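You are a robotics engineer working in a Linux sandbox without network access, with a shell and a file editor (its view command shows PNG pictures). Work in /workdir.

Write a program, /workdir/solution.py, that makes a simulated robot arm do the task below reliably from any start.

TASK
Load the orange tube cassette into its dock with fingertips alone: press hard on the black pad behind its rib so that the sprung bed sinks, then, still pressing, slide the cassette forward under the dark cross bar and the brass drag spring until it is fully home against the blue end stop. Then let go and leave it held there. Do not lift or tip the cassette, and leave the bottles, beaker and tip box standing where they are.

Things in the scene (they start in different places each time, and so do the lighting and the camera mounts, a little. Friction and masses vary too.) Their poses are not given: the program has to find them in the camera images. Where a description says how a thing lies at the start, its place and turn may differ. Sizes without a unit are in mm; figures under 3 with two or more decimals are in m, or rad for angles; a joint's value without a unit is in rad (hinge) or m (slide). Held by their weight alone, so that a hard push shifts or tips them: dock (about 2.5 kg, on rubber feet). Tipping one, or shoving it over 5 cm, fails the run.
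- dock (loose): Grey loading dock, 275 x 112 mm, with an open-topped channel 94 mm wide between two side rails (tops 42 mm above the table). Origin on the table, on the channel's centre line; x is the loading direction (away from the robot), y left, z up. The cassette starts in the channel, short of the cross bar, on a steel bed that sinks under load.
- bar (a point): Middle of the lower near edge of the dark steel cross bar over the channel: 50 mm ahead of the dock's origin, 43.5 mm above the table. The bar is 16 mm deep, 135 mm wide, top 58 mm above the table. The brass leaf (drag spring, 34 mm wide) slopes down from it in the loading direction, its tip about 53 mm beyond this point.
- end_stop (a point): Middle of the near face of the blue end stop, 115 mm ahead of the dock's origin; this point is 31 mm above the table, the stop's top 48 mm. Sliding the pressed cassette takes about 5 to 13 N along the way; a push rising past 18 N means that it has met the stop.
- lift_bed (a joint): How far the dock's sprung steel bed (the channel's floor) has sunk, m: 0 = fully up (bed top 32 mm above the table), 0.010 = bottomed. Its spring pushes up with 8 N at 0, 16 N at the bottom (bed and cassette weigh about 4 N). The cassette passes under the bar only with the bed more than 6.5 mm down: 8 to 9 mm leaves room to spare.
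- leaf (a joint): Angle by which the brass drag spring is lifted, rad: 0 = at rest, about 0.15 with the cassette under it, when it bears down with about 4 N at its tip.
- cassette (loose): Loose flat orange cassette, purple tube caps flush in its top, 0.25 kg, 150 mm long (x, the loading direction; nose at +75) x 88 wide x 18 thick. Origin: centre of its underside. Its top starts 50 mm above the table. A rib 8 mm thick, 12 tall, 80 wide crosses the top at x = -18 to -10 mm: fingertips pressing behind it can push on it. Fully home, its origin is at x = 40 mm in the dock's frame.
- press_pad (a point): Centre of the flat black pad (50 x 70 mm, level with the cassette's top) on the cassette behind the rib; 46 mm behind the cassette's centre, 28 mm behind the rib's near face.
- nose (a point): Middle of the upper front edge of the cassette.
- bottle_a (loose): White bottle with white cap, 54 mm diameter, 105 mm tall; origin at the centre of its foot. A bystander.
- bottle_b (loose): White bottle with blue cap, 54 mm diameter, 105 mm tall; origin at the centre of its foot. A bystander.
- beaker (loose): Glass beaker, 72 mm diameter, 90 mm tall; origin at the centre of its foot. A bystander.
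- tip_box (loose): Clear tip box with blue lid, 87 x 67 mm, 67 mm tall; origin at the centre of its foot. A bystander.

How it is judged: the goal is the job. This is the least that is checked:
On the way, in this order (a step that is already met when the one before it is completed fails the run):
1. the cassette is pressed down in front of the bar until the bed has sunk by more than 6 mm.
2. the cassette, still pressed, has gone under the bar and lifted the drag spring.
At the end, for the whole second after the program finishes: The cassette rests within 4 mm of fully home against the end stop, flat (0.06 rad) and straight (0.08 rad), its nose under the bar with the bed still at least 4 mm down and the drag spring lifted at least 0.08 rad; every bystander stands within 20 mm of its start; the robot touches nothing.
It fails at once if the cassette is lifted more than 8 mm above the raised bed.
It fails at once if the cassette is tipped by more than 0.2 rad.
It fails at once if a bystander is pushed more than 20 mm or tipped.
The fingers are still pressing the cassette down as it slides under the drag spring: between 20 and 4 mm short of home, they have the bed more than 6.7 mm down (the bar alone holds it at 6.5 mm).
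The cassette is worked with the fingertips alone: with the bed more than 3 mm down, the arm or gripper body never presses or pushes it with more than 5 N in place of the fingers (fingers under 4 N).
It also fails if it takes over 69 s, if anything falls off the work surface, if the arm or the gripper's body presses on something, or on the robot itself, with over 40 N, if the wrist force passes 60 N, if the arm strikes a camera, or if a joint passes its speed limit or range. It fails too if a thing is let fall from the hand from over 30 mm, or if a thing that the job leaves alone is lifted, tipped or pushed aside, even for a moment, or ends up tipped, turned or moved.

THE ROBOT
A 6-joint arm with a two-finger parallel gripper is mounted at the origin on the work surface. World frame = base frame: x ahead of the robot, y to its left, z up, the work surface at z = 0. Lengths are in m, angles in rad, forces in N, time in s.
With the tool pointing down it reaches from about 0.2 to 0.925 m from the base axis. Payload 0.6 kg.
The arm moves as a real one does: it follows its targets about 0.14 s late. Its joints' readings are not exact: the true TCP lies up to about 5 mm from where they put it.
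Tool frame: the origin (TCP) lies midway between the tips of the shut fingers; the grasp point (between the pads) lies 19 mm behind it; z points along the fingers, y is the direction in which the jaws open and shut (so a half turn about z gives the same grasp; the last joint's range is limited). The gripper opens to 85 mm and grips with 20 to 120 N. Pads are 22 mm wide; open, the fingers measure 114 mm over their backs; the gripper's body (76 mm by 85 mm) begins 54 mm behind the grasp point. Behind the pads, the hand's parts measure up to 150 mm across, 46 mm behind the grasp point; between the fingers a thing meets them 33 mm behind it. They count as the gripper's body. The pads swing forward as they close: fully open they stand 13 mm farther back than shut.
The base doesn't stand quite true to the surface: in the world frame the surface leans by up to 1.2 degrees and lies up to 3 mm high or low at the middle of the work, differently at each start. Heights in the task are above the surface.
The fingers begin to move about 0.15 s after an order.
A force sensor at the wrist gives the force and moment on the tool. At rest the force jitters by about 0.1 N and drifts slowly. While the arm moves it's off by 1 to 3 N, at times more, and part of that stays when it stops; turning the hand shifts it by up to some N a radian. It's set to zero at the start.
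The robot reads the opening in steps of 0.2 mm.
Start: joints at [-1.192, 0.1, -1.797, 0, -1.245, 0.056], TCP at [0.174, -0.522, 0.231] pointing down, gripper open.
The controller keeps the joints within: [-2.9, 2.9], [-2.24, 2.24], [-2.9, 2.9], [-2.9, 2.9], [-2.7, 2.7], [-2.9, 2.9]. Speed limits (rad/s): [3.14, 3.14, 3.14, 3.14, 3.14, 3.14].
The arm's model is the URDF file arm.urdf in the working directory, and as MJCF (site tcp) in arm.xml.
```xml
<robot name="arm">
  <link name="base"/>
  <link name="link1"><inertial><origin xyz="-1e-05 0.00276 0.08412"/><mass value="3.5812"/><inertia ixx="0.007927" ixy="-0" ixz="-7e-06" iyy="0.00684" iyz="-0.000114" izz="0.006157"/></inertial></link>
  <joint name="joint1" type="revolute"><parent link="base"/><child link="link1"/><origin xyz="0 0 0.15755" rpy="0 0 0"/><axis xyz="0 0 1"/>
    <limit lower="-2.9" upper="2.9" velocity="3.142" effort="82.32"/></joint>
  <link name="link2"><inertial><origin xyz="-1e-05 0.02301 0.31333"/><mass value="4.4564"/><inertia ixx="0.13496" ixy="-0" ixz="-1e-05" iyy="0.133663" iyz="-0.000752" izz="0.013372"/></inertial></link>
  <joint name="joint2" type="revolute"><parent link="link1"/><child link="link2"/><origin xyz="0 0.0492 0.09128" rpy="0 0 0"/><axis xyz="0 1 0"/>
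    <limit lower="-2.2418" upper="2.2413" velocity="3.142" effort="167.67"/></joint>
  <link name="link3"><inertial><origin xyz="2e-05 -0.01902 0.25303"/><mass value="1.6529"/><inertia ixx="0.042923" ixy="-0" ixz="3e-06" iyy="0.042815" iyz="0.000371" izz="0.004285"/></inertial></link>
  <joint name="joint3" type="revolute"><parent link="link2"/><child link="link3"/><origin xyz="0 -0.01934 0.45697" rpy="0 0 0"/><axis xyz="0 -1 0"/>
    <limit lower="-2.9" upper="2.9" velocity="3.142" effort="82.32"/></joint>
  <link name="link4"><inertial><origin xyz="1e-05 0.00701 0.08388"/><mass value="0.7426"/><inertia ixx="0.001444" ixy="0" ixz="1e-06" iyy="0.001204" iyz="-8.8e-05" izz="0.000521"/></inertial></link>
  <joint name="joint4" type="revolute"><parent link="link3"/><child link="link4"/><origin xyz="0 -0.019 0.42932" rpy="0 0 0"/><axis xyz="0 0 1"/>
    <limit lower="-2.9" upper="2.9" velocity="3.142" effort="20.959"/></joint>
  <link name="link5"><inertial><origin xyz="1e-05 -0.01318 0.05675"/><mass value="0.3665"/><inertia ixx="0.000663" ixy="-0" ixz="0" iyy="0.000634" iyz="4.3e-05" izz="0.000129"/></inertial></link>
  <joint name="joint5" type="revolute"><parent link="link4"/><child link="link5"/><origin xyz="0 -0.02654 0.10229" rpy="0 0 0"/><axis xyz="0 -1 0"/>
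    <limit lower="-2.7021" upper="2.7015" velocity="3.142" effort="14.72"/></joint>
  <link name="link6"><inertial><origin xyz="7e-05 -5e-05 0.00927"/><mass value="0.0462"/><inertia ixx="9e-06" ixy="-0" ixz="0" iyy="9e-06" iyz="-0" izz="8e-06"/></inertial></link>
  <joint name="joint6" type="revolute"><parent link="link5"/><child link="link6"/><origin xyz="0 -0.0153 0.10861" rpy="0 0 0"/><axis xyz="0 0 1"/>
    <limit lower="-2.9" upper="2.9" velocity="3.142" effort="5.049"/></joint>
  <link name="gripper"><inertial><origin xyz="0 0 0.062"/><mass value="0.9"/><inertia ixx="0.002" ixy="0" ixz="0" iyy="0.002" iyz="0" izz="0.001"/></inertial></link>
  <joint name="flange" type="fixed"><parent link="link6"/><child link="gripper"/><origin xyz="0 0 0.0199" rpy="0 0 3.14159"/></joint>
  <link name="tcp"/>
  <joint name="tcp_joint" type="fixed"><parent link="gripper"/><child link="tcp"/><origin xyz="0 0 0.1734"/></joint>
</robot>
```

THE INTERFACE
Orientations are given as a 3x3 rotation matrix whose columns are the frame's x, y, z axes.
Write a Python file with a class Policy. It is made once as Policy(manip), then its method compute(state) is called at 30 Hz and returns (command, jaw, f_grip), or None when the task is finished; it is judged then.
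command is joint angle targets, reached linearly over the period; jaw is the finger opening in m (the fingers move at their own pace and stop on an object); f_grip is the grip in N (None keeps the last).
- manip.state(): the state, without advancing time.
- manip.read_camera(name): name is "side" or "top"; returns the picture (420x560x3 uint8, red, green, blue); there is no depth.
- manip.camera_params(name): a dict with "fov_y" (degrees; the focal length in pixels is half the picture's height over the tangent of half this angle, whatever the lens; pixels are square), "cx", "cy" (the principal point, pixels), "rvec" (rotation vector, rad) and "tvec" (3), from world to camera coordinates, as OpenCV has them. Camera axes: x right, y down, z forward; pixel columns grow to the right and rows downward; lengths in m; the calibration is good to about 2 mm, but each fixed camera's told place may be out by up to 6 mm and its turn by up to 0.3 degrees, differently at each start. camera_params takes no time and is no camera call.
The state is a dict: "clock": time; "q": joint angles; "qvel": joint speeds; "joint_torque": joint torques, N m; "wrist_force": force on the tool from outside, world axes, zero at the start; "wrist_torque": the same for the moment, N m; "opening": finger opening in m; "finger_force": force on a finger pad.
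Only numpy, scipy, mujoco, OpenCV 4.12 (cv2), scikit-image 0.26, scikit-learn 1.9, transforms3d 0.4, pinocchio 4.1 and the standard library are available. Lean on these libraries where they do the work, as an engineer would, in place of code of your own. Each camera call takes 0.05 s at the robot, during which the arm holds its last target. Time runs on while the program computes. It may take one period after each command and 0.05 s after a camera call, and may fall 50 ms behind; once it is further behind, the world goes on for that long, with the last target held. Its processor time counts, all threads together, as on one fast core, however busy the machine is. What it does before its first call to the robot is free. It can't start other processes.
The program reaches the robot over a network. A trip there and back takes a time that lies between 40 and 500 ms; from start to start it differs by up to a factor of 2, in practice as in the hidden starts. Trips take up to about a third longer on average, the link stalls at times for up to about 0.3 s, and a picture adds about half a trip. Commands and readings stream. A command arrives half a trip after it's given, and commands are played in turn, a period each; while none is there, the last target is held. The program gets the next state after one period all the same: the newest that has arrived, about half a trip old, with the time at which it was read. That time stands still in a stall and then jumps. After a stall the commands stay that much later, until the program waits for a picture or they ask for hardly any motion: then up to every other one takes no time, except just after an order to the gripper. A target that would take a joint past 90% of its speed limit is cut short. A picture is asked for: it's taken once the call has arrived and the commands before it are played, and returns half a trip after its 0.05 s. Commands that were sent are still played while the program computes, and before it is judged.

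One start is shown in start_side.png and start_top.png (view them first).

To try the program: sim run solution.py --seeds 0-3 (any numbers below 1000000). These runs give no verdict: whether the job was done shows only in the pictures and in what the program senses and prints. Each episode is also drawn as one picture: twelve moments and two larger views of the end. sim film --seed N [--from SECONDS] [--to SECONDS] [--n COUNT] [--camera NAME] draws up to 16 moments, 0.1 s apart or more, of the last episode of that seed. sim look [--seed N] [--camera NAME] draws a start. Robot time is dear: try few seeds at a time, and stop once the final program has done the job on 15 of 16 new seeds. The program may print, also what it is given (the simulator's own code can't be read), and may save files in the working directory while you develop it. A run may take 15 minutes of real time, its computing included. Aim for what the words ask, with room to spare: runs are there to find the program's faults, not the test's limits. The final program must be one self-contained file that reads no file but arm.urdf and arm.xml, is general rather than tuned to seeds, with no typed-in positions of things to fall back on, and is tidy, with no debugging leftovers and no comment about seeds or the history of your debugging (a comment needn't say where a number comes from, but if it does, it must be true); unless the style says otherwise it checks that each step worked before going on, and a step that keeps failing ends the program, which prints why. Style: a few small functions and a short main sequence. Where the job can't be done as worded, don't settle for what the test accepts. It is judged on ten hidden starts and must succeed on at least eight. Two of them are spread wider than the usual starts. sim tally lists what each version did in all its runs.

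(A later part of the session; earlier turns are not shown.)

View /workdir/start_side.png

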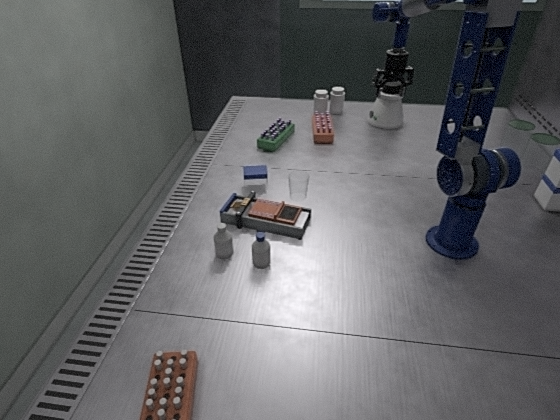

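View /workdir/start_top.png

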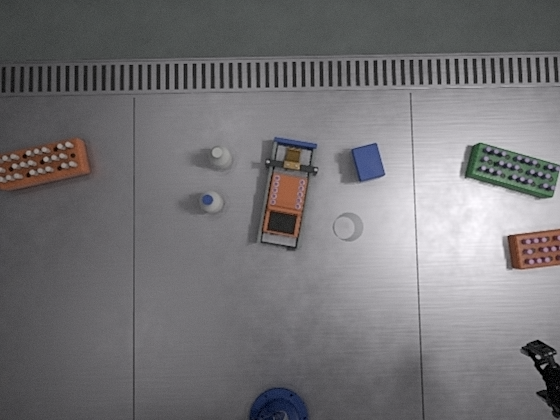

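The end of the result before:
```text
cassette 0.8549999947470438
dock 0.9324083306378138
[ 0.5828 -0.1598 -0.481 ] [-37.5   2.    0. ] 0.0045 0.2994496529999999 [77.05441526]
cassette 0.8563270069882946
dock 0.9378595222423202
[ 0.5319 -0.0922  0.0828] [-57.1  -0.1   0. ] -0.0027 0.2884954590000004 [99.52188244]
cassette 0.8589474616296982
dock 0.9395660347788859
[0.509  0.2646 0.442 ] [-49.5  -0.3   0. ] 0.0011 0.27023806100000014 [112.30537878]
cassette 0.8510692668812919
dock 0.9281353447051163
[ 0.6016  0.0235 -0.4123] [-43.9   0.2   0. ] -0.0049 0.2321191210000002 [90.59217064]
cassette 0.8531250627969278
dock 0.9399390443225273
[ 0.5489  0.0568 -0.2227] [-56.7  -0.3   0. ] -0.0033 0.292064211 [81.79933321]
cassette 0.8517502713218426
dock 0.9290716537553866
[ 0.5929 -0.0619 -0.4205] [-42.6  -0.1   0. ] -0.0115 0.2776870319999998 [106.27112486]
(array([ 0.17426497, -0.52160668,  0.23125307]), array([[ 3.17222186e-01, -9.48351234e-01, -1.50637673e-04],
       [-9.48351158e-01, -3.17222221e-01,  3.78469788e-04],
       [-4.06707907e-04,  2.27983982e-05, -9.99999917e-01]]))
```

```bash
cd /workdir; cp base.py explore.py; cat >> explore.py <<'E'

import pickle
class Policy:
    def __init__(s,m):
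        s.m=m; s.k=Kinematics(); s.st=m.state(); s.q=np.array(s.st['q']); s.g=s.main(); s.log=[]; s.ph='';s.p=None;s.dock=None;s.F0=np.zeros(3)
    def compute(s,st):
        s.st=st
        if s.p is not None:
            s.pos=locate(s.dock,s.k.forward(st['q'])[0]); s.F=locate((0,0,s.dock[2]),st['wrist_force'])-s.F0
            s.log.append((s.ph,st['clock'],s.p.copy(),s.pos,s.F,st['wrist_torque'],st['opening'],st['finger_force']))
        try: next(s.g)
        except StopIteration:
            pickle.dump(s.log,open('/workdir/data/ex_%d.pkl'%(s.dock[0]*1e4),'wb')); return None
        return s.q,0.0,120
    def go(s,p,v,stop=lambda:False):
        p=np.array(p);p0=s.p.copy();n=int(np.linalg.norm(p-p0)/v/DT)+1
        for i in range(1,n+1):
            if stop(): return
            s.p=p0+(p-p0)*i/n; s.q=s.k.inverse(place(s.dock,s.p),s.R,s.q); yield
    def wait(s,t):
        for _ in range(int(t/DT)): yield
    def main(s):
        s.dock,c=find_start(TopView(s.m)); cx,cy,_=locate(s.dock,[c[0],c[1],0]); print(s.dock,cx,cy)
        s.R=Rotation.from_euler('xz',[np.pi,s.dock[2]]).as_matrix()
        p=np.array([cx+FRONT_X,cy,0.2]); q0=s.q.copy(); q1=s.k.inverse(place(s.dock,p),s.R,q0)
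        for u in np.linspace(0,1,90): s.q=q0+(q1-q0)*u*u*(3-2*u); yield
        s.p=p
        yield from s.go([p[0],cy,.075],.08); yield from s.wait(1); s.F0=s.F.copy()
        s.ph='front'; yield from s.go([p[0],cy,.03],.006,lambda:s.F[2]>3); yield from s.wait(.5)
        z=s.pos[2]; s.ph='up'
        yield from s.go([p[0],cy,z+.025],.04); yield from s.go([cx+PAD_X,cy,z+.025],.06);yield from s.go([cx+PAD_X,cy,z+.008],.03); yield from s.wait(.7)
        s.ph='press'; yield from s.go([cx+PAD_X,cy,.02],.004,lambda:s.F[2]>17); yield from s.wait(.7)
        zb=s.p[2]; s.ph='ease'
        yield from s.go([cx+PAD_X,cy,zb+.01],.002,lambda:s.F[2]<12); yield from s.wait(.7)
        s.ph='slide'; yield from s.go([-.005,cy,s.p[2]],.012,lambda:s.F[0]<-18); yield from s.go([.03,cy,s.p[2]],.004,lambda:s.F[0]<-18); yield from s.wait(.7)
        s.ph='relax'; yield from s.go(s.p-[.01,0,0],.002,lambda:s.F[0]>-4); yield from s.wait(.5)
        s.ph='lift'; yield from s.go(s.p+[-.0005,0,.005],.005); yield from s.go(s.p+[-.003,0,.005],.01); yield from s.go(s.p+[0,0,.1],.08); yield from s.wait(.5)
E
cat > plot.py <<'E'
import pickle,sys,numpy as np,cv2
def plot(fs):
  cols=[]
  for f in fs:
    L=pickle.load(open(f,'rb')); t=np.array([l[1] for l in L]); P,X,F=[np.array([l[i] for l in L]) for i in (2,3,4)]
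    W=1800//len(fs); rows=[]
    z0=np.median(X[[l[0]=='slide' for l in L],2])
    for Y,lo,hi,st in ((F,-26,24,2),((X-P)*1e3,-5,5,1),(np.c_[X[:,0]*100,X[:,1]*1e3,(X[:,2]-z0)*1e3],-12,14,2)):
        im=np.full((400,W,3),255,np.uint8); ty=lambda y:(400-(y-lo)/(hi-lo)*400); tx=lambda x:(x-t[0])/(t[-1]-t[0])*(W-30)+30
        for g in np.arange(lo,hi,st): cv2.line(im,(0,int(ty(g))),(W,int(ty(g))),(150,)*3 if g==0 else (225,)*3); cv2.putText(im,str(g),(0,int(ty(g))),0,.35,(0,0,0))
        for i in range(1,len(L)):
            if L[i][0]!=L[i-1][0]: cv2.line(im,(int(tx(t[i])),0),(int(tx(t[i])),400),(180,)*3); cv2.putText(im,'%s %.0f'%(L[i][0],t[i]),(int(tx(t[i])),12+i%3*12),0,.35,(0,0,0))
        for k,c in enumerate(((0,0,255),(0,160,0),(255,0,0))): cv2.polylines(im,[np.c_[tx(t),np.clip(ty(Y[:,k]),-5,405)].astype(np.int32)],False,c,1,cv2.LINE_AA)
        im[-1]=0; rows.append(im)
    cols.append(np.vstack(rows))
  cv2.imwrite('/tmp/p.png',np.hstack(cols))
plot(sys.argv[1:])
E
sim run explore.py --seeds 0-1; python plot.py data/ex_*
```

View /tmp/p.png

```text
seed 0: ran (41.5 s, 0.06 s of it while the program computed)
  peaks (forces smoothed over 0.04 s; joint_speed as a share of its limit): {'wrist_N': 33.03, 'joint_speed': 0.16}
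  printed:
    cassette 0.8550027029329974
    dock 0.9320328761567921
    [ 0.58279972 -0.15978817 -0.4809968 ] -0.037515482963909955 0.0019630564443638664
seed 1: ran (46.83 s, 0.07 s of it while the program computed)
  peaks (forces smoothed over 0.04 s; joint_speed as a share of its limit): {'wrist_N': 26.37, 'joint_speed': 0.28}
  printed:
    cassette 0.8590073719644703
    dock 0.9395714427172579
    [0.50896001 0.26458495 0.44178769] -0.049501355263980765 -0.000262125219622298
seed 0 drawn, picture: /workdir/pics/film_8_0.png
seed 1 drawn, picture: /workdir/pics/film_8_1.png
2 run
```

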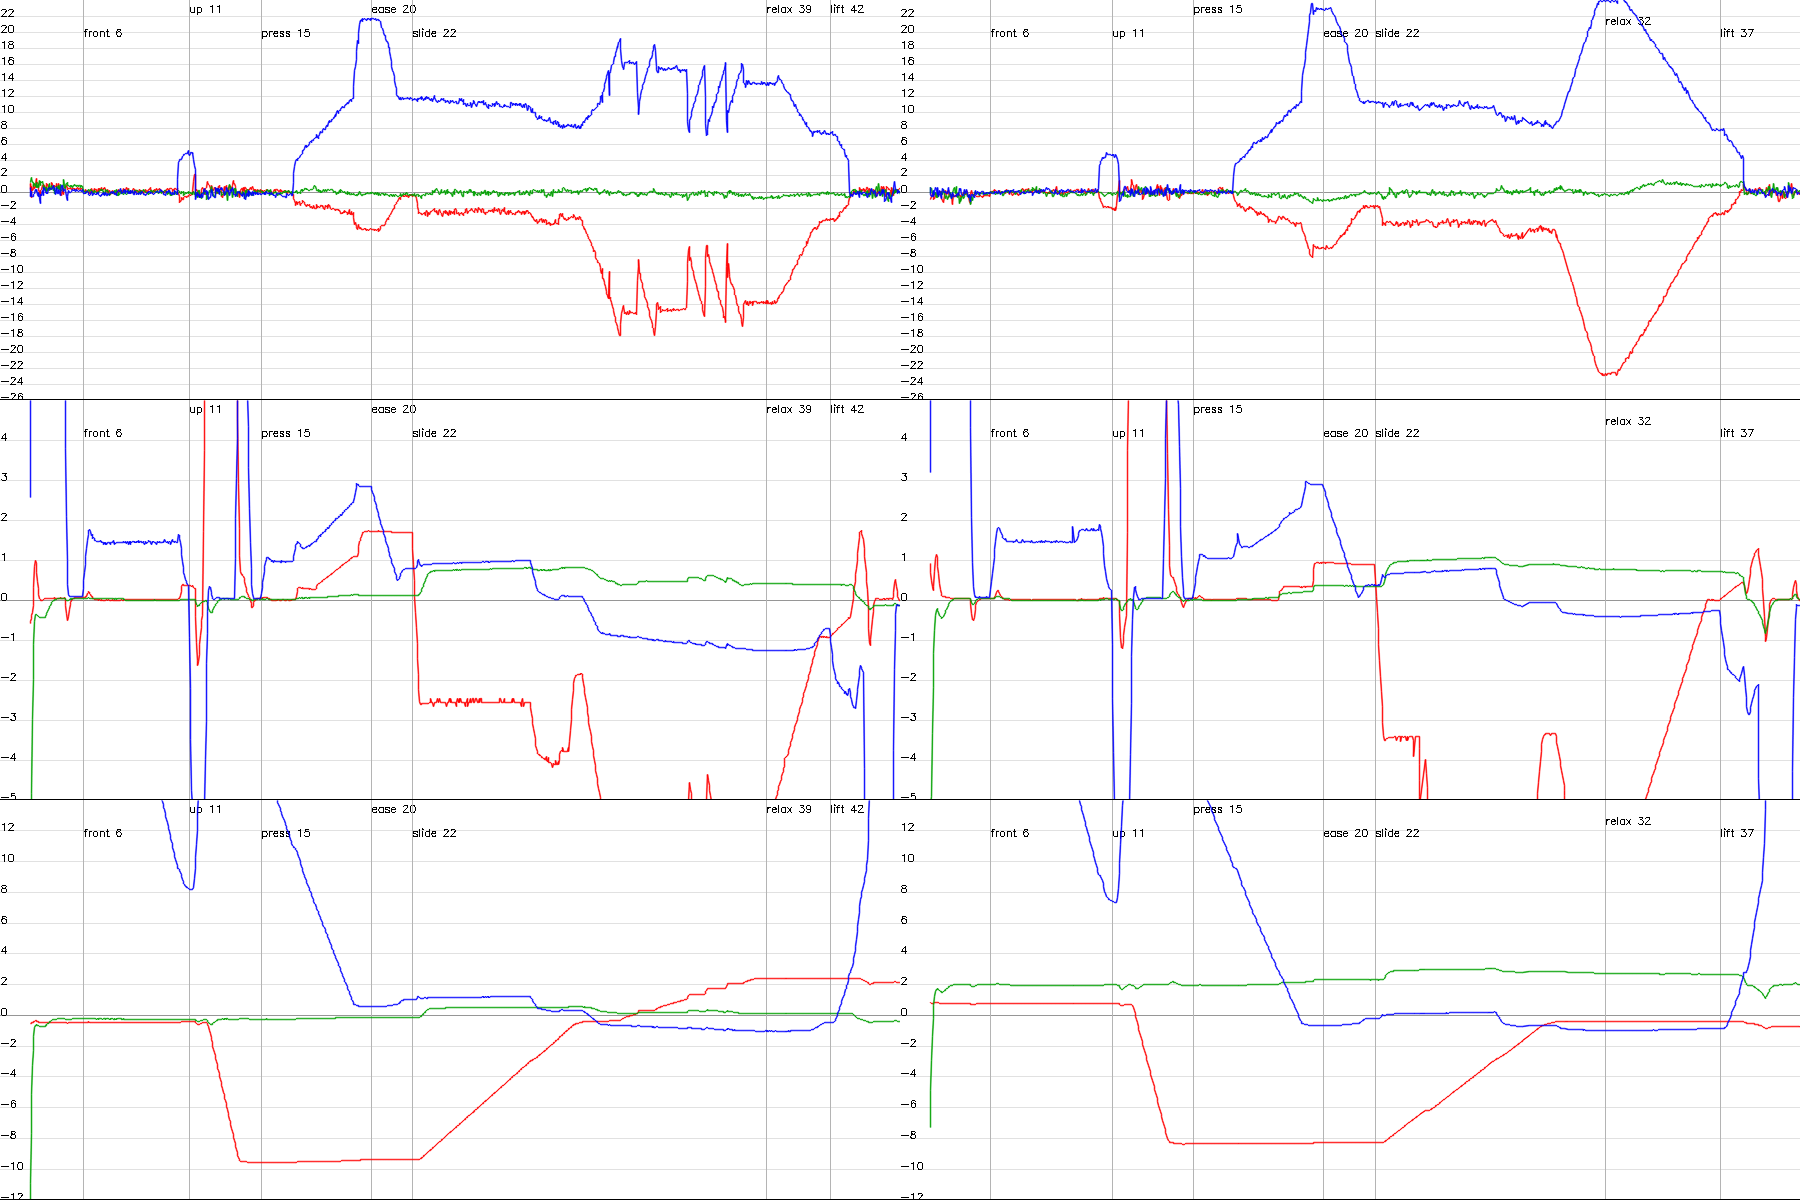

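View /workdir/pics/film_8_1.png

```bash
cd /workdir; sim film --seed 1 --from 29 --to 40 --n 4 --camera side; python -c "
import pickle,numpy as np,glob
np.set_printoptions(precision=2,suppress=True,linewidth=200)
for f in sorted(glob.glob('data/ex_*')):
  L=pickle.load(open(f,'rb'));print(f)
  for l in L[300::12]: print(l[0],round(l[1],2),l[2]*1e3,l[3]*1e3,l[4],l[5],l[6],round(l[7],1))
"
```

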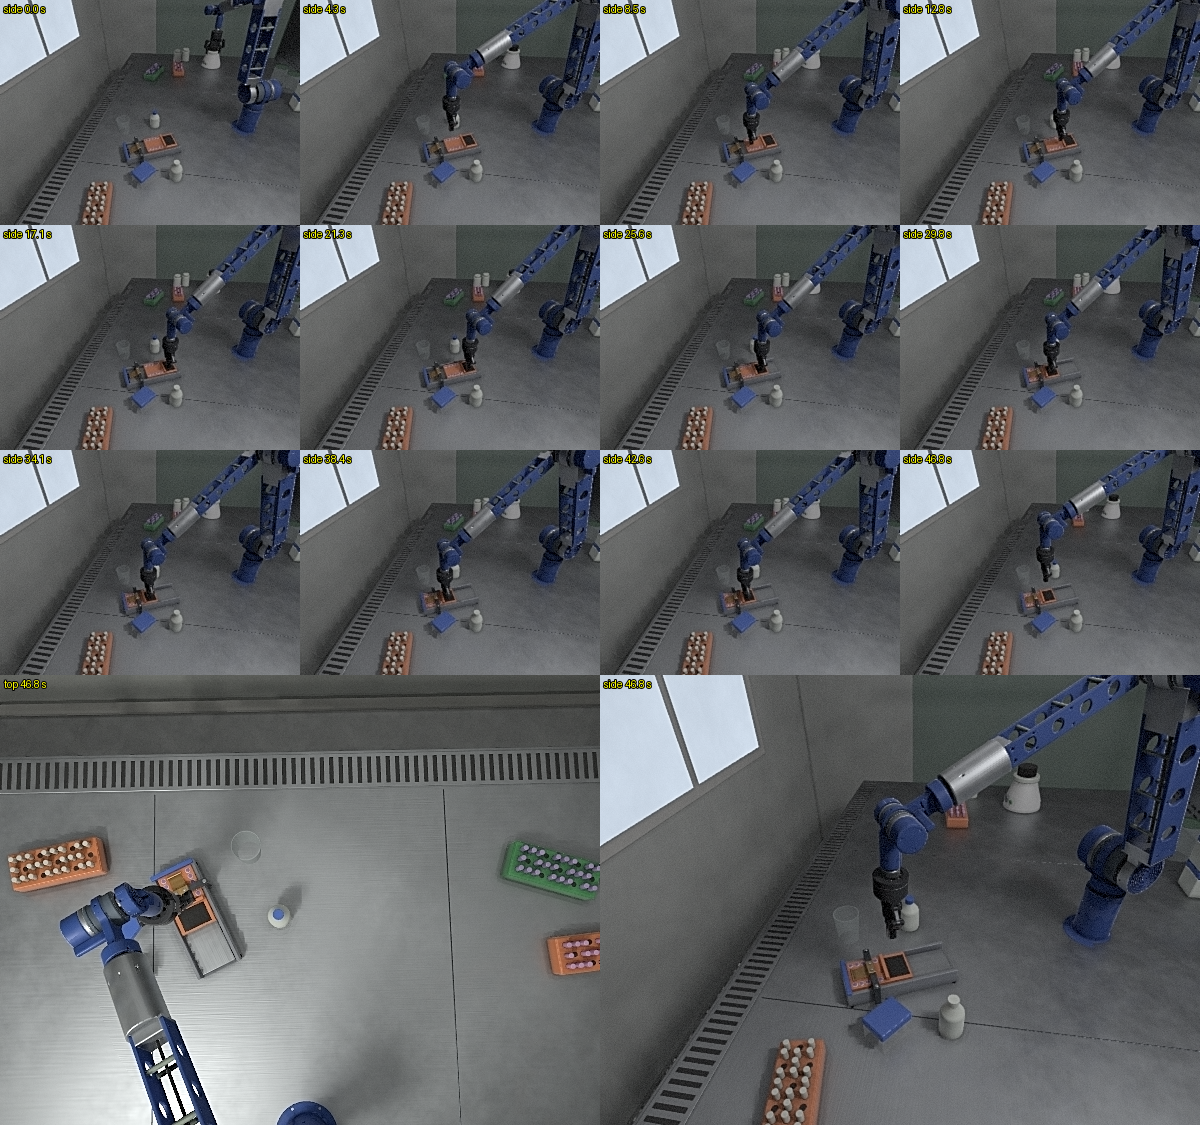

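```text
picture: /workdir/pics/part_0_1.png
data/ex_5089.pkl
up 13.45 [-95.5   -0.26  68.66] [-89.05  -0.25  72.68] [-0.24 -0.55  0.02] [ 0.01 -0.01  0.02] 0.0 0.0
up 13.85 [-95.5   -0.26  56.66] [-95.14  -0.2   64.32] [ 0.57  0.18 -0.98] [0.01 0.01 0.02] 0.0 0.0
up 14.26 [-95.5   -0.26  55.66] [-95.56  -0.25  55.7 ] [ 0.17 -0.24 -0.01] [0.   0.   0.02] 0.0 0.0
press 14.65 [-95.5   -0.26  55.39] [-95.45  -0.24  55.7 ] [ 0.11 -0.19 -0.15] [-0.    0.01  0.01] 0.0 0.0
press 15.05 [-95.5   -0.26  53.8 ] [-95.49  -0.25  54.81] [ 0.05  0.26 -0.26] [-0.01  0.    0.01] 0.0 0.0
press 15.45 [-95.5   -0.26  52.2 ] [-95.5   -0.25  53.16] [ 0.07 -0.34 -0.24] [0.   0.   0.01] 0.0 0.0
press 15.85 [-95.5   -0.26  50.6 ] [-95.5   -0.25  51.57] [ 0.06  0.08 -0.2 ] [-0.01 -0.01 -0.  ] 0.0 0.0
press 16.25 [-95.5   -0.26  49.01] [-95.49  -0.24  50.29] [-1.38  0.03  3.8 ] [-0.08  0.24  0.01] 0.0 2.0
press 16.65 [-95.5   -0.26  47.41] [-95.21  -0.21  48.69] [-1.23  0.24  5.24] [-0.09  0.27  0.01] 0.0 2.7
press 17.05 [-95.5   -0.26  45.81] [-95.23  -0.21  47.22] [-1.86  0.35  6.46] [-0.09  0.38  0.03] 0.0 3.2
press 17.46 [-95.5   -0.26  44.22] [-95.07  -0.2   45.8 ] [-1.77 -0.03  7.6 ] [-0.16  0.41  0.02] 0.0 3.8
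press 17.86 [-95.5   -0.26  42.62] [-94.91  -0.18  44.41] [-1.62  0.25  8.65] [-0.2   0.43  0.02] 0.0 4.3
press 18.25 [-95.5   -0.26  41.02] [-94.75  -0.17  43.05] [-2.17 -0.26  9.91] [-0.2   0.48  0.03] 0.0 4.9
press 18.65 [-95.5   -0.26  39.43] [-94.58  -0.15  41.66] [-2.51  0.03 10.69] [-0.24  0.5   0.01] 0.0 5.4
press 19.05 [-95.5   -0.26  37.83] [-94.42  -0.13  40.27] [-2.6  -0.13 11.66] [-0.24  0.57 -0.  ] 0.0 6.0
press 19.45 [-95.5   -0.26  37.16] [-93.9   -0.14  40.  ] [-4.65 -0.47 21.62] [-0.36  0.92  0.  ] 0.0 10.9
press 19.86 [-95.5   -0.26  37.16] [-93.78  -0.14  39.99] [-4.58 -0.24 21.68] [-0.38  0.93 -0.  ] 0.0 10.9
ease 20.25 [-95.5   -0.26  37.83] [-93.78  -0.14  40.  ] [-4.62 -0.38 21.56] [-0.37  0.94 -0.  ] 0.0 10.9
ease 20.65 [-95.5   -0.26  38.62] [-93.79  -0.14  40.04] [-3.52 -0.31 18.81] [-0.3   0.73  0.01] 0.0 9.6
ease 21.05 [-95.5   -0.26  39.42] [-93.81  -0.14  40.14] [-1.73 -0.43 13.94] [-0.16  0.38 -0.  ] 0.0 7.1
ease 21.45 [-95.5   -0.26  39.68] [-93.82  -0.15  40.43] [-0.56 -0.33 11.69] [-0.06  0.16  0.01] 0.0 5.9
ease 21.85 [-95.5   -0.26  39.68] [-93.82  -0.15  40.46] [-0.47 -0.34 11.63] [-0.05  0.16  0.01] 0.0 5.9
slide 22.25 [-91.12  -0.26  39.68] [-93.65  -0.13  40.58] [-2.53 -0.48 11.67] [-0.26  0.56  0.  ] 0.0 5.9
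slide 22.65 [-86.33  -0.26  39.68] [-88.92   0.39  40.57] [-3.05 -0.19 11.71] [-0.27  0.53 -0.  ] 0.0 5.8
slide 23.05 [-81.55  -0.26  39.68] [-84.11   0.47  40.58] [-2.57  0.41 11.29] [-0.24  0.51 -0.  ] 0.0 5.8
slide 23.45 [-76.76  -0.26  39.68] [-79.33   0.48  40.59] [-2.48  0.2  11.49] [-0.25  0.53  0.  ] 0.0 5.8
slide 23.85 [-71.98  -0.26  39.68] [-74.54   0.49  40.6 ] [-2.53 -0.54 11.41] [-0.23  0.52 -0.02] 0.0 5.7
slide 24.25 [-67.19  -0.26  39.68] [-69.76   0.49  40.6 ] [-2.51 -0.17 11.69] [-0.23  0.52 -0.02] 0.0 5.7
slide 24.65 [-62.41  -0.26  39.68] [-64.98   0.5   40.62] [-2.28  0.3  10.84] [-0.24  0.51 -0.02] 0.0 5.7
slide 25.05 [-57.63  -0.26  39.68] [-60.19   0.51  40.62] [-2.6  -0.14 11.08] [-0.24  0.53 -0.02] 0.0 5.6
slide 25.45 [-52.84  -0.26  39.68] [-55.41   0.51  40.63] [-2.57 -0.31 11.04] [-0.23  0.51 -0.01] 0.0 5.6
slide 25.85 [-48.06  -0.26  39.68] [-50.62   0.51  40.64] [-1.91 -0.02 11.03] [-0.23  0.52 -0.  ] 0.0 5.6
slide 26.25 [-43.27  -0.26  39.68] [-45.84   0.52  40.64] [-2.16 -0.37 10.54] [-0.23  0.5  -0.01] 0.0 5.6
slide 26.65 [-38.49  -0.26  39.68] [-41.05   0.53  40.65] [-2.6  -0.27 11.23] [-0.24  0.51 -0.01] 0.0 5.5
slide 27.05 [-33.71  -0.26  39.68] [-36.27   0.53  40.66] [-2.48  0.23 11.11] [-0.24  0.5  -0.02] 0.0 5.5
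slide 27.45 [-28.92  -0.26  39.68] [-31.48   0.54  40.67] [-2.28  0.06 10.16] [-0.24  0.5  -0.02] 0.0 5.5
slide 27.84 [-24.14  -0.26  39.68] [-27.79   0.5   40.1 ] [-3.58  0.2   9.55] [-0.31  0.73  0.01] -0.0 4.8
slide 28.25 [-19.35  -0.26  39.68] [-23.32   0.48  39.81] [-3.85 -0.23  8.91] [-0.32  0.75 -0.01] -0.0 4.6
slide 28.64 [-14.57  -0.26  39.68] [-18.75   0.49  39.72] [-4.1  -0.56  8.69] [-0.34  0.77 -0.01] -0.0 4.5
slide 29.05 [-9.78 -0.26 39.68] [-13.58   0.53  39.77] [-2.71  0.1   8.07] [-0.25  0.64 -0.  ] -0.0 4.3
slide 29.45 [-5.   -0.26 39.68] [-8.8   0.55 39.78] [-3.24  0.07  8.27] [-0.26  0.65  0.  ] -0.0 4.2
slide 29.85 [-3.4  -0.26 39.68] [-5.27  0.55 39.76] [-3.17 -0.07  8.15] [-0.27  0.65 -0.02] -0.0 4.2
slide 30.25 [-1.81 -0.26 39.68] [-4.24  0.53 39.62] [-4.84  0.46  9.03] [-0.36  0.92  0.01] -0.0 4.5
slide 30.66 [-0.21 -0.26 39.68] [-4.09  0.44 39.18] [-7.4   0.28 10.21] [-0.62  1.41  0.01] -0.0 5.2
slide 31.06 [ 1.39 -0.26 39.68] [-3.84  0.27 38.86] [-9.54 -0.02 11.16] [-0.85  1.81  0.02] -0.0 5.5
slide 31.45 [ 2.98 -0.26 39.68] [-3.32  0.21 38.81] [-13.15   0.01  14.91] [-1.08  2.34  0.01] -0.0 7.4
slide 31.85 [ 4.58 -0.26 39.68] [-3.24  0.13 38.77] [-17.41   0.15  18.67] [-1.45  3.09  0.02] -0.0 9.2
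slide 32.25 [ 6.18 -0.26 39.68] [-0.91  0.12 38.76] [-15.28  -0.33  16.21] [-1.3   2.68  0.02] -0.0 8.1
slide 32.65 [ 7.78 -0.26 39.68] [ 0.67  0.13 38.74] [-15.06  -0.36  16.  ] [-1.29  2.67  0.02] -0.0 8.0
slide 33.05 [ 9.37 -0.26 39.68] [ 3.37  0.21 38.72] [-12.13  -0.34  13.59] [-1.06  2.19  0.02] -0.0 6.7
slide 33.46 [10.97 -0.26 39.68] [ 3.43  0.2  38.68] [-16.56   0.06  17.22] [-1.35  2.95  0.03] -0.0 8.6
slide 33.85 [12.57 -0.26 39.68] [ 5.44  0.21 38.67] [-14.36  -0.36  15.44] [-1.25  2.65  0.02] -0.0 7.7
slide 34.25 [14.16 -0.26 39.68] [ 7.05  0.2  38.64] [-14.79  -0.31  15.58] [-1.24  2.64  0.02] -0.0 7.7
slide 34.65 [15.76 -0.26 39.68] [ 8.64  0.2  38.62] [-14.71  -0.37  15.79] [-1.25  2.62  0.  ] -0.0 7.6
slide 35.05 [17.36 -0.26 39.68] [10.23  0.19 38.59] [-14.69  -0.43  15.07] [-1.25  2.61  0.01] -0.0 7.5
slide 35.45 [18.95 -0.26 39.68] [13.72  0.31 38.6 ] [-9.97 -0.11 10.68] [-0.84  1.78  0.01] -0.0 5.3
slide 35.85 [20.55 -0.26 39.68] [13.77  0.26 38.55] [-13.9    0.09  14.21] [-1.17  2.5   0.04] -0.0 7.1
slide 36.25 [22.15 -0.26 39.68] [17.38  0.35 38.6 ] [-8.72  0.01  9.1 ] [-0.74  1.56  0.02] -0.0 4.7
slide 36.65 [23.75 -0.26 39.68] [17.44  0.28 38.51] [-12.49  -0.03  12.57] [-1.06  2.25  0.03] -0.0 6.4
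slide 37.05 [25.34 -0.26 39.68] [18.64  0.22 38.54] [-9.29 -0.72  8.94] [-0.79  1.45  0.01] -0.0 4.4
slide 37.45 [26.94 -0.26 39.68] [20.55  0.21 38.48] [-12.84  -0.29  12.79] [-1.1   2.23  0.02] -0.0 7.1
slide 37.86 [28.54 -0.26 39.68] [20.74  0.11 38.47] [-15.65  -0.5   15.26] [-1.34  2.63  0.02] -0.0 8.7
slide 38.24 [30.   -0.26 39.68] [23.13  0.14 38.43] [-13.76  -0.6   13.44] [-1.2   2.39  0.01] -0.0 8.4
slide 38.66 [30.   -0.26 39.68] [24.01  0.14 38.42] [-13.95  -0.66  13.61] [-1.22  2.39 -0.01] -0.0 8.4
relax 39.04 [29.74 -0.26 39.68] [24.01  0.14 38.42] [-13.55  -0.71  13.69] [-1.21  2.38 -0.01] -0.0 8.4
relax 39.45 [28.94 -0.26 39.68] [24.02  0.15 38.42] [-13.82  -0.53  13.7 ] [-1.19  2.38 -0.01] -0.0 8.4
relax 39.85 [28.15 -0.26 39.68] [24.    0.15 38.42] [-11.82  -0.46  12.94] [-1.03  2.07 -0.  ] -0.0 8.0
relax 40.25 [27.35 -0.26 39.68] [23.98  0.14 38.43] [-9.67 -0.49 11.38] [-0.89  1.71 -0.02] -0.0 7.3
relax 40.65 [26.56 -0.26 39.68] [23.95  0.13 38.44] [-7.91 -0.21  9.45] [-0.69  1.39 -0.  ] -0.0 6.7
relax 41.05 [25.76 -0.26 39.68] [23.93  0.12 38.47] [-5.66 -0.2   7.85] [-0.52  1.06  0.02] -0.0 5.7
relax 41.45 [24.97 -0.26 39.68] [23.92  0.12 38.7 ] [-4.32 -0.36  7.68] [-0.41  0.8   0.01] -0.0 5.3
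relax 41.85 [24.83 -0.26 39.68] [23.91  0.12 38.97] [-3.32 -0.08  7.17] [-0.34  0.63  0.02] -0.0 5.0
lift 42.25 [24.72 -0.26 40.81] [23.92  0.11 39.02] [-3.65 -0.26  7.13] [-0.37  0.67  0.02] -0.0 4.9
lift 42.65 [24.53 -0.26 42.74] [23.93  0.12 40.51] [-2.46 -0.42  5.46] [-0.27  0.43  0.02] -0.0 3.8
lift 43.05 [24.33 -0.26 44.68] [23.92  0.12 42.28] [-0.59 -0.25 -0.62] [-0.03  0.07  0.01] 0.0 0.2
lift 43.45 [22.33 -0.26 48.01] [23.89 -0.21 46.11] [ 0.22  0.25 -0.66] [0.   0.   0.02] 0.0 0.0
lift 43.84 [21.33 -0.26 65.47] [21.59 -0.41 49.59] [ 0.52  0.2  -0.74] [ 0. -0.  0.] 0.0 0.0
lift 44.26 [21.33 -0.26 97.05] [21.37 -0.39 78.81] [-0.33  0.22 -0.29] [-0.    0.    0.01] 0.0 0.0
lift 44.65 [ 21.33  -0.26 128.63] [ 21.36  -0.39 109.52] [ 0.32  0.18 -0.41] [-0.    0.    0.02] 0.0 0.0
lift 45.06 [ 21.33  -0.26 149.68] [ 21.36  -0.39 141.73] [ 0.05 -0.36 -0.37] [-0.01  0.01  0.02] 0.0 0.0
data/ex_5827.pkl
up 13.45 [-83.52   1.96  66.75] [-79.86   2.01  72.7 ] [-0.89  0.41  0.88] [ 0.01  0.05 -0.  ] 0.0 0.0
up 13.85 [-83.52   1.96  55.75] [-83.29   2.07  62.79] [-0.3  -0.12  0.39] [0.01 0.04 0.01] 0.0 0.0
up 14.25 [-83.52   1.96  55.75] [-83.53   1.95  55.79] [-0.09 -0.06  0.24] [-0.01  0.03 -0.  ] 0.0 0.0
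press 14.65 [-83.52   1.96  55.22] [-83.46   1.96  55.79] [-0.08 -0.13  0.05] [ 0.01  0.02 -0.01] 0.0 0.0
press 15.05 [-83.52   1.96  53.62] [-83.51   1.95  54.68] [ 0.07 -0.28  0.36] [-0.01  0.01 -0.  ] 0.0 0.0
press 15.45 [-83.52   1.96  52.03] [-83.51   1.95  53.06] [0.11 0.03 0.14] [0.01 0.04 0.01] 0.0 0.0
press 15.85 [-83.52   1.96  50.43] [-83.51   1.95  51.46] [0.01 0.06 0.07] [-0.    0.03  0.01] 0.0 0.0
press 16.25 [-83.52   1.96  48.84] [-83.5    1.95  49.92] [-0.43  0.01  1.92] [0.06 0.12 0.  ] 0.0 0.9
press 16.65 [-83.52   1.96  47.24] [-83.48   1.97  48.58] [-1.99  0.15  4.49] [0.21 0.36 0.01] 0.0 2.2
press 17.05 [-83.52   1.96  45.65] [-83.5    1.99  47.01] [-2.02 -0.34  5.85] [0.21 0.44 0.02] 0.0 2.8
press 17.45 [-83.52   1.96  44.05] [-83.51   2.    45.58] [-2.83 -0.59  6.8 ] [0.23 0.56 0.01] 0.0 3.4
press 17.85 [-83.52   1.96  42.46] [-83.52   2.03  44.15] [-3.64 -0.24  7.43] [0.29 0.65 0.02] 0.0 4.0
press 18.25 [-83.52   1.96  40.86] [-83.27   2.11  42.81] [-3.42 -0.86  8.96] [0.24 0.65 0.  ] 0.0 4.5
press 18.65 [-83.52   1.96  39.27] [-83.18   2.14  41.42] [-3.77 -0.31  9.89] [0.32 0.71 0.01] 0.0 5.0
press 19.05 [-83.52   1.96  37.67] [-83.19   2.14  39.99] [-3.86 -0.37 11.27] [0.4  0.8  0.01] 0.0 5.6
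press 19.45 [-83.52   1.96  36.74] [-83.18   2.18  39.65] [-7.67 -1.24 22.11] [ 0.54  1.45 -0.  ] 0.0 11.0
press 19.85 [-83.52   1.96  36.74] [-82.59   2.33  39.63] [-7.06 -1.03 22.82] [0.48 1.34 0.01] 0.0 11.3
ease 20.25 [-83.52   1.96  37.27] [-82.58   2.33  39.63] [-7.02 -0.93 22.89] [ 0.48  1.33 -0.01] 0.0 11.3
ease 20.65 [-83.52   1.96  38.07] [-82.59   2.32  39.66] [-5.98 -0.73 20.82] [ 0.43  1.17 -0.02] 0.0 10.3
ease 21.05 [-83.52   1.96  38.86] [-82.61   2.31  39.7 ] [-4.44 -0.62 17.65] [ 0.33  0.89 -0.01] 0.0 8.7
ease 21.45 [-83.52   1.96  39.66] [-82.62   2.31  39.79] [-2.39 -0.27 12.28] [ 0.2   0.53 -0.  ] 0.0 6.0
ease 21.85 [-83.52   1.96  39.72] [-82.63   2.31  40.09] [-1.72 -0.11 11.3 ] [ 0.14  0.4  -0.01] 0.0 5.6
slide 22.25 [-82.72   1.96  39.72] [-82.63   2.3   40.1 ] [-1.83 -0.27 11.08] [0.14 0.4  0.  ] 0.0 5.6
slide 22.65 [-77.94   1.96  39.72] [-81.42   2.61  40.31] [-3.96 -0.72 11.08] [ 0.29  0.75 -0.02] 0.0 5.5
slide 23.05 [-73.15   1.96  39.72] [-76.58   2.9   40.39] [-4.05 -0.68 11.45] [ 0.35  0.72 -0.01] 0.0 5.4
slide 23.45 [-68.37   1.96  39.72] [-71.79   2.93  40.4 ] [-4.13 -0.17 10.98] [ 0.36  0.69 -0.02] 0.0 5.4
slide 23.81 [-63.59   1.96  39.72] [-67.51   2.95  40.41] [-3.66  0.02 10.78] [ 0.35  0.71 -0.01] 0.0 5.4
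slide 24.06 [-58.81   1.96  39.72] [-64.51   2.95  40.42] [-3.86 -0.09 10.17] [ 0.36  0.71 -0.02] 0.0 5.4
slide 24.65 [-54.02   1.96  39.72] [-60.01   2.97  40.44] [-4.27 -0.14 11.13] [ 0.37  0.72 -0.  ] 0.0 5.4
slide 25.05 [-49.24   1.96  39.72] [-55.23   2.97  40.45] [-3.57 -0.16 10.58] [ 0.35  0.71 -0.01] 0.0 5.4
slide 25.45 [-44.46   1.96  39.72] [-50.45   2.98  40.46] [-3.75 -0.03 10.74] [ 0.36  0.69 -0.01] 0.0 5.4
slide 25.85 [-39.67   1.96  39.72] [-45.66   2.99  40.47] [-3.73 -0.33 10.95] [ 0.36  0.71 -0.02] 0.0 5.3
slide 26.25 [-34.89   1.96  39.72] [-40.87   3.    40.49] [-3.7  -0.31 10.81] [ 0.33  0.69 -0.01] 0.0 5.3
slide 26.65 [-30.11   1.96  39.72] [-36.07   3.01  40.5 ] [-3.83 -0.17 10.57] [ 0.35  0.7  -0.01] 0.0 5.3
slide 26.92 [-25.33   1.96  39.72] [-32.89   3.02  40.5 ] [-3.82 -0.14 10.44] [ 0.34  0.7  -0.03] 0.0 5.3
slide 27.45 [-20.54   1.96  39.72] [-27.24   2.94  40.08] [-4.69  0.24  9.87] [ 0.5   0.84 -0.01] -0.0 4.8
slide 27.85 [-15.76   1.96  39.72] [-23.05   2.84  39.68] [-5.83 -0.2   9.3 ] [ 0.53  0.95 -0.  ] -0.0 4.6
slide 28.25 [-10.98   1.96  39.72] [-18.4    2.81  39.58] [-5.5  -0.19  8.56] [ 0.52  0.96 -0.02] -0.0 4.5
slide 28.42 [-6.2   1.96 39.72] [-16.44   2.81  39.56] [-5.8  -0.08  9.36] [ 0.53  0.96 -0.01] -0.0 4.4
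slide 29.05 [-3.8   1.96 39.72] [-8.63  2.85 39.66] [-4.89  0.06  8.65] [ 0.44  0.86 -0.02] -0.0 4.2
slide 29.45 [-2.21  1.96 39.72] [-5.54  2.86 39.65] [-4.83 -0.03  8.48] [ 0.44  0.86 -0.02] -0.0 4.2
slide 29.84 [-0.61  1.96 39.72] [-4.17  2.85 39.63] [-5.3   0.26  8.76] [ 0.57  0.91 -0.02] -0.0 4.4
slide 30.15 [ 0.99  1.96 39.72] [-4.04  2.82 39.42] [-8.15  0.09 10.9 ] [ 0.81  1.39 -0.02] -0.0 5.4
slide 30.65 [ 2.59  1.96 39.72] [-3.94  2.8  39.37] [-12.98   0.3   15.31] [ 1.23  2.26 -0.02] -0.0 7.6
slide 31.05 [ 4.18  1.96 39.72] [-3.86  2.76 39.34] [-17.26   0.03  18.86] [ 1.56  2.98 -0.01] -0.0 9.3
slide 31.45 [ 4.58  1.96 39.72] [-3.78  2.73 39.32] [-20.98  -0.21  22.62] [ 1.9   3.66 -0.03] -0.0 11.1
slide 31.85 [ 4.58  1.96 39.72] [-3.76  2.73 39.31] [-22.88  -0.2   24.04] [ 2.    3.95 -0.02] -0.0 11.8
relax 32.25 [ 3.79  1.96 39.72] [-3.76  2.73 39.31] [-22.59  -0.36  23.81] [ 1.99  3.97 -0.04] -0.0 11.8
relax 32.65 [ 2.99  1.96 39.72] [-3.78  2.73 39.31] [-21.31  -0.29  24.07] [ 1.93  3.73 -0.01] -0.0 11.8
relax 33.05 [ 2.2   1.96 39.72] [-3.8   2.72 39.32] [-19.67   0.27  22.61] [ 1.83  3.37 -0.02] -0.0 11.0
relax 33.45 [ 1.4   1.96 39.72] [-3.83  2.71 39.33] [-17.89   0.78  20.77] [ 1.73  3.01 -0.02] -0.0 10.1
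relax 33.85 [ 0.61  1.96 39.72] [-3.86  2.69 39.34] [-15.77   0.92  18.91] [ 1.64  2.64 -0.01] -0.0 9.3
relax 34.25 [-0.19  1.96 39.72] [-3.89  2.69 39.35] [-13.9    1.23  17.26] [ 1.52  2.27 -0.  ] -0.0 8.4
relax 34.65 [-0.98  1.96 39.72] [-3.91  2.7  39.37] [-11.58   1.05  15.66] [ 1.28  1.93 -0.02] -0.0 7.5
relax 35.04 [-1.78  1.96 39.72] [-3.94  2.7  39.38] [-9.62  1.2  13.79] [1.08 1.58 0.01] -0.0 6.7
relax 35.45 [-2.57  1.96 39.72] [-3.97  2.71 39.4 ] [-7.56  0.79 11.89] [0.86 1.26 0.01] -0.0 5.8
relax 35.85 [-3.37  1.96 39.72] [-3.99  2.69 39.42] [-5.46  0.75 10.07] [0.69 0.9  0.  ] -0.0 4.9
relax 36.25 [-4.03  1.96 39.72] [-4.02  2.68 39.44] [-3.33  0.9   8.54] [0.53 0.57 0.02] -0.0 4.0
relax 36.65 [-4.03  1.96 39.72] [-4.03  2.67 39.46] [-2.73  0.93  7.65] [0.47 0.42 0.01] -0.0 3.7
lift 37.04 [-4.2   1.96 41.5 ] [-4.03  2.66 39.75] [-2.3   0.53  6.51] [ 0.39  0.4  -0.  ] -0.0 3.3
lift 37.45 [-4.4   1.96 43.43] [-4.04  2.64 41.44] [-0.82  0.81  4.92] [0.28 0.11 0.01] -0.0 2.5
lift 37.85 [-5.19  1.96 45.84] [-5.04  2.01 43.18] [-0.08 -0.31  0.3 ] [-0.    0.02  0.  ] 0.0 0.0
lift 38.25 [-7.19  1.96 49.17] [-5.96  1.75 47.  ] [ 0.24 -0.46  0.07] [-0.03  0.02  0.01] 0.0 0.0
lift 38.65 [-7.53  1.96 76.04] [-8.56  1.15 55.88] [-0.31  0.1  -0.74] [-0.    0.04 -0.  ] 0.0 0.0
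lift 39.05 [ -7.53   1.96 107.62] [-7.5   1.94 87.98] [0.01 0.25 0.19] [0.01 0.03 0.02] 0.0 0.0
lift 39.45 [ -7.53   1.96 139.2 ] [ -7.51   1.98 119.42] [-0.67 -0.68  0.69] [0.   0.03 0.  ] 0.0 0.0
lift 39.84 [ -7.53   1.96 149.72] [ -7.1    2.1  148.29] [-0.16  0.11  0.47] [0.   0.02 0.  ] 0.0 0.0
```

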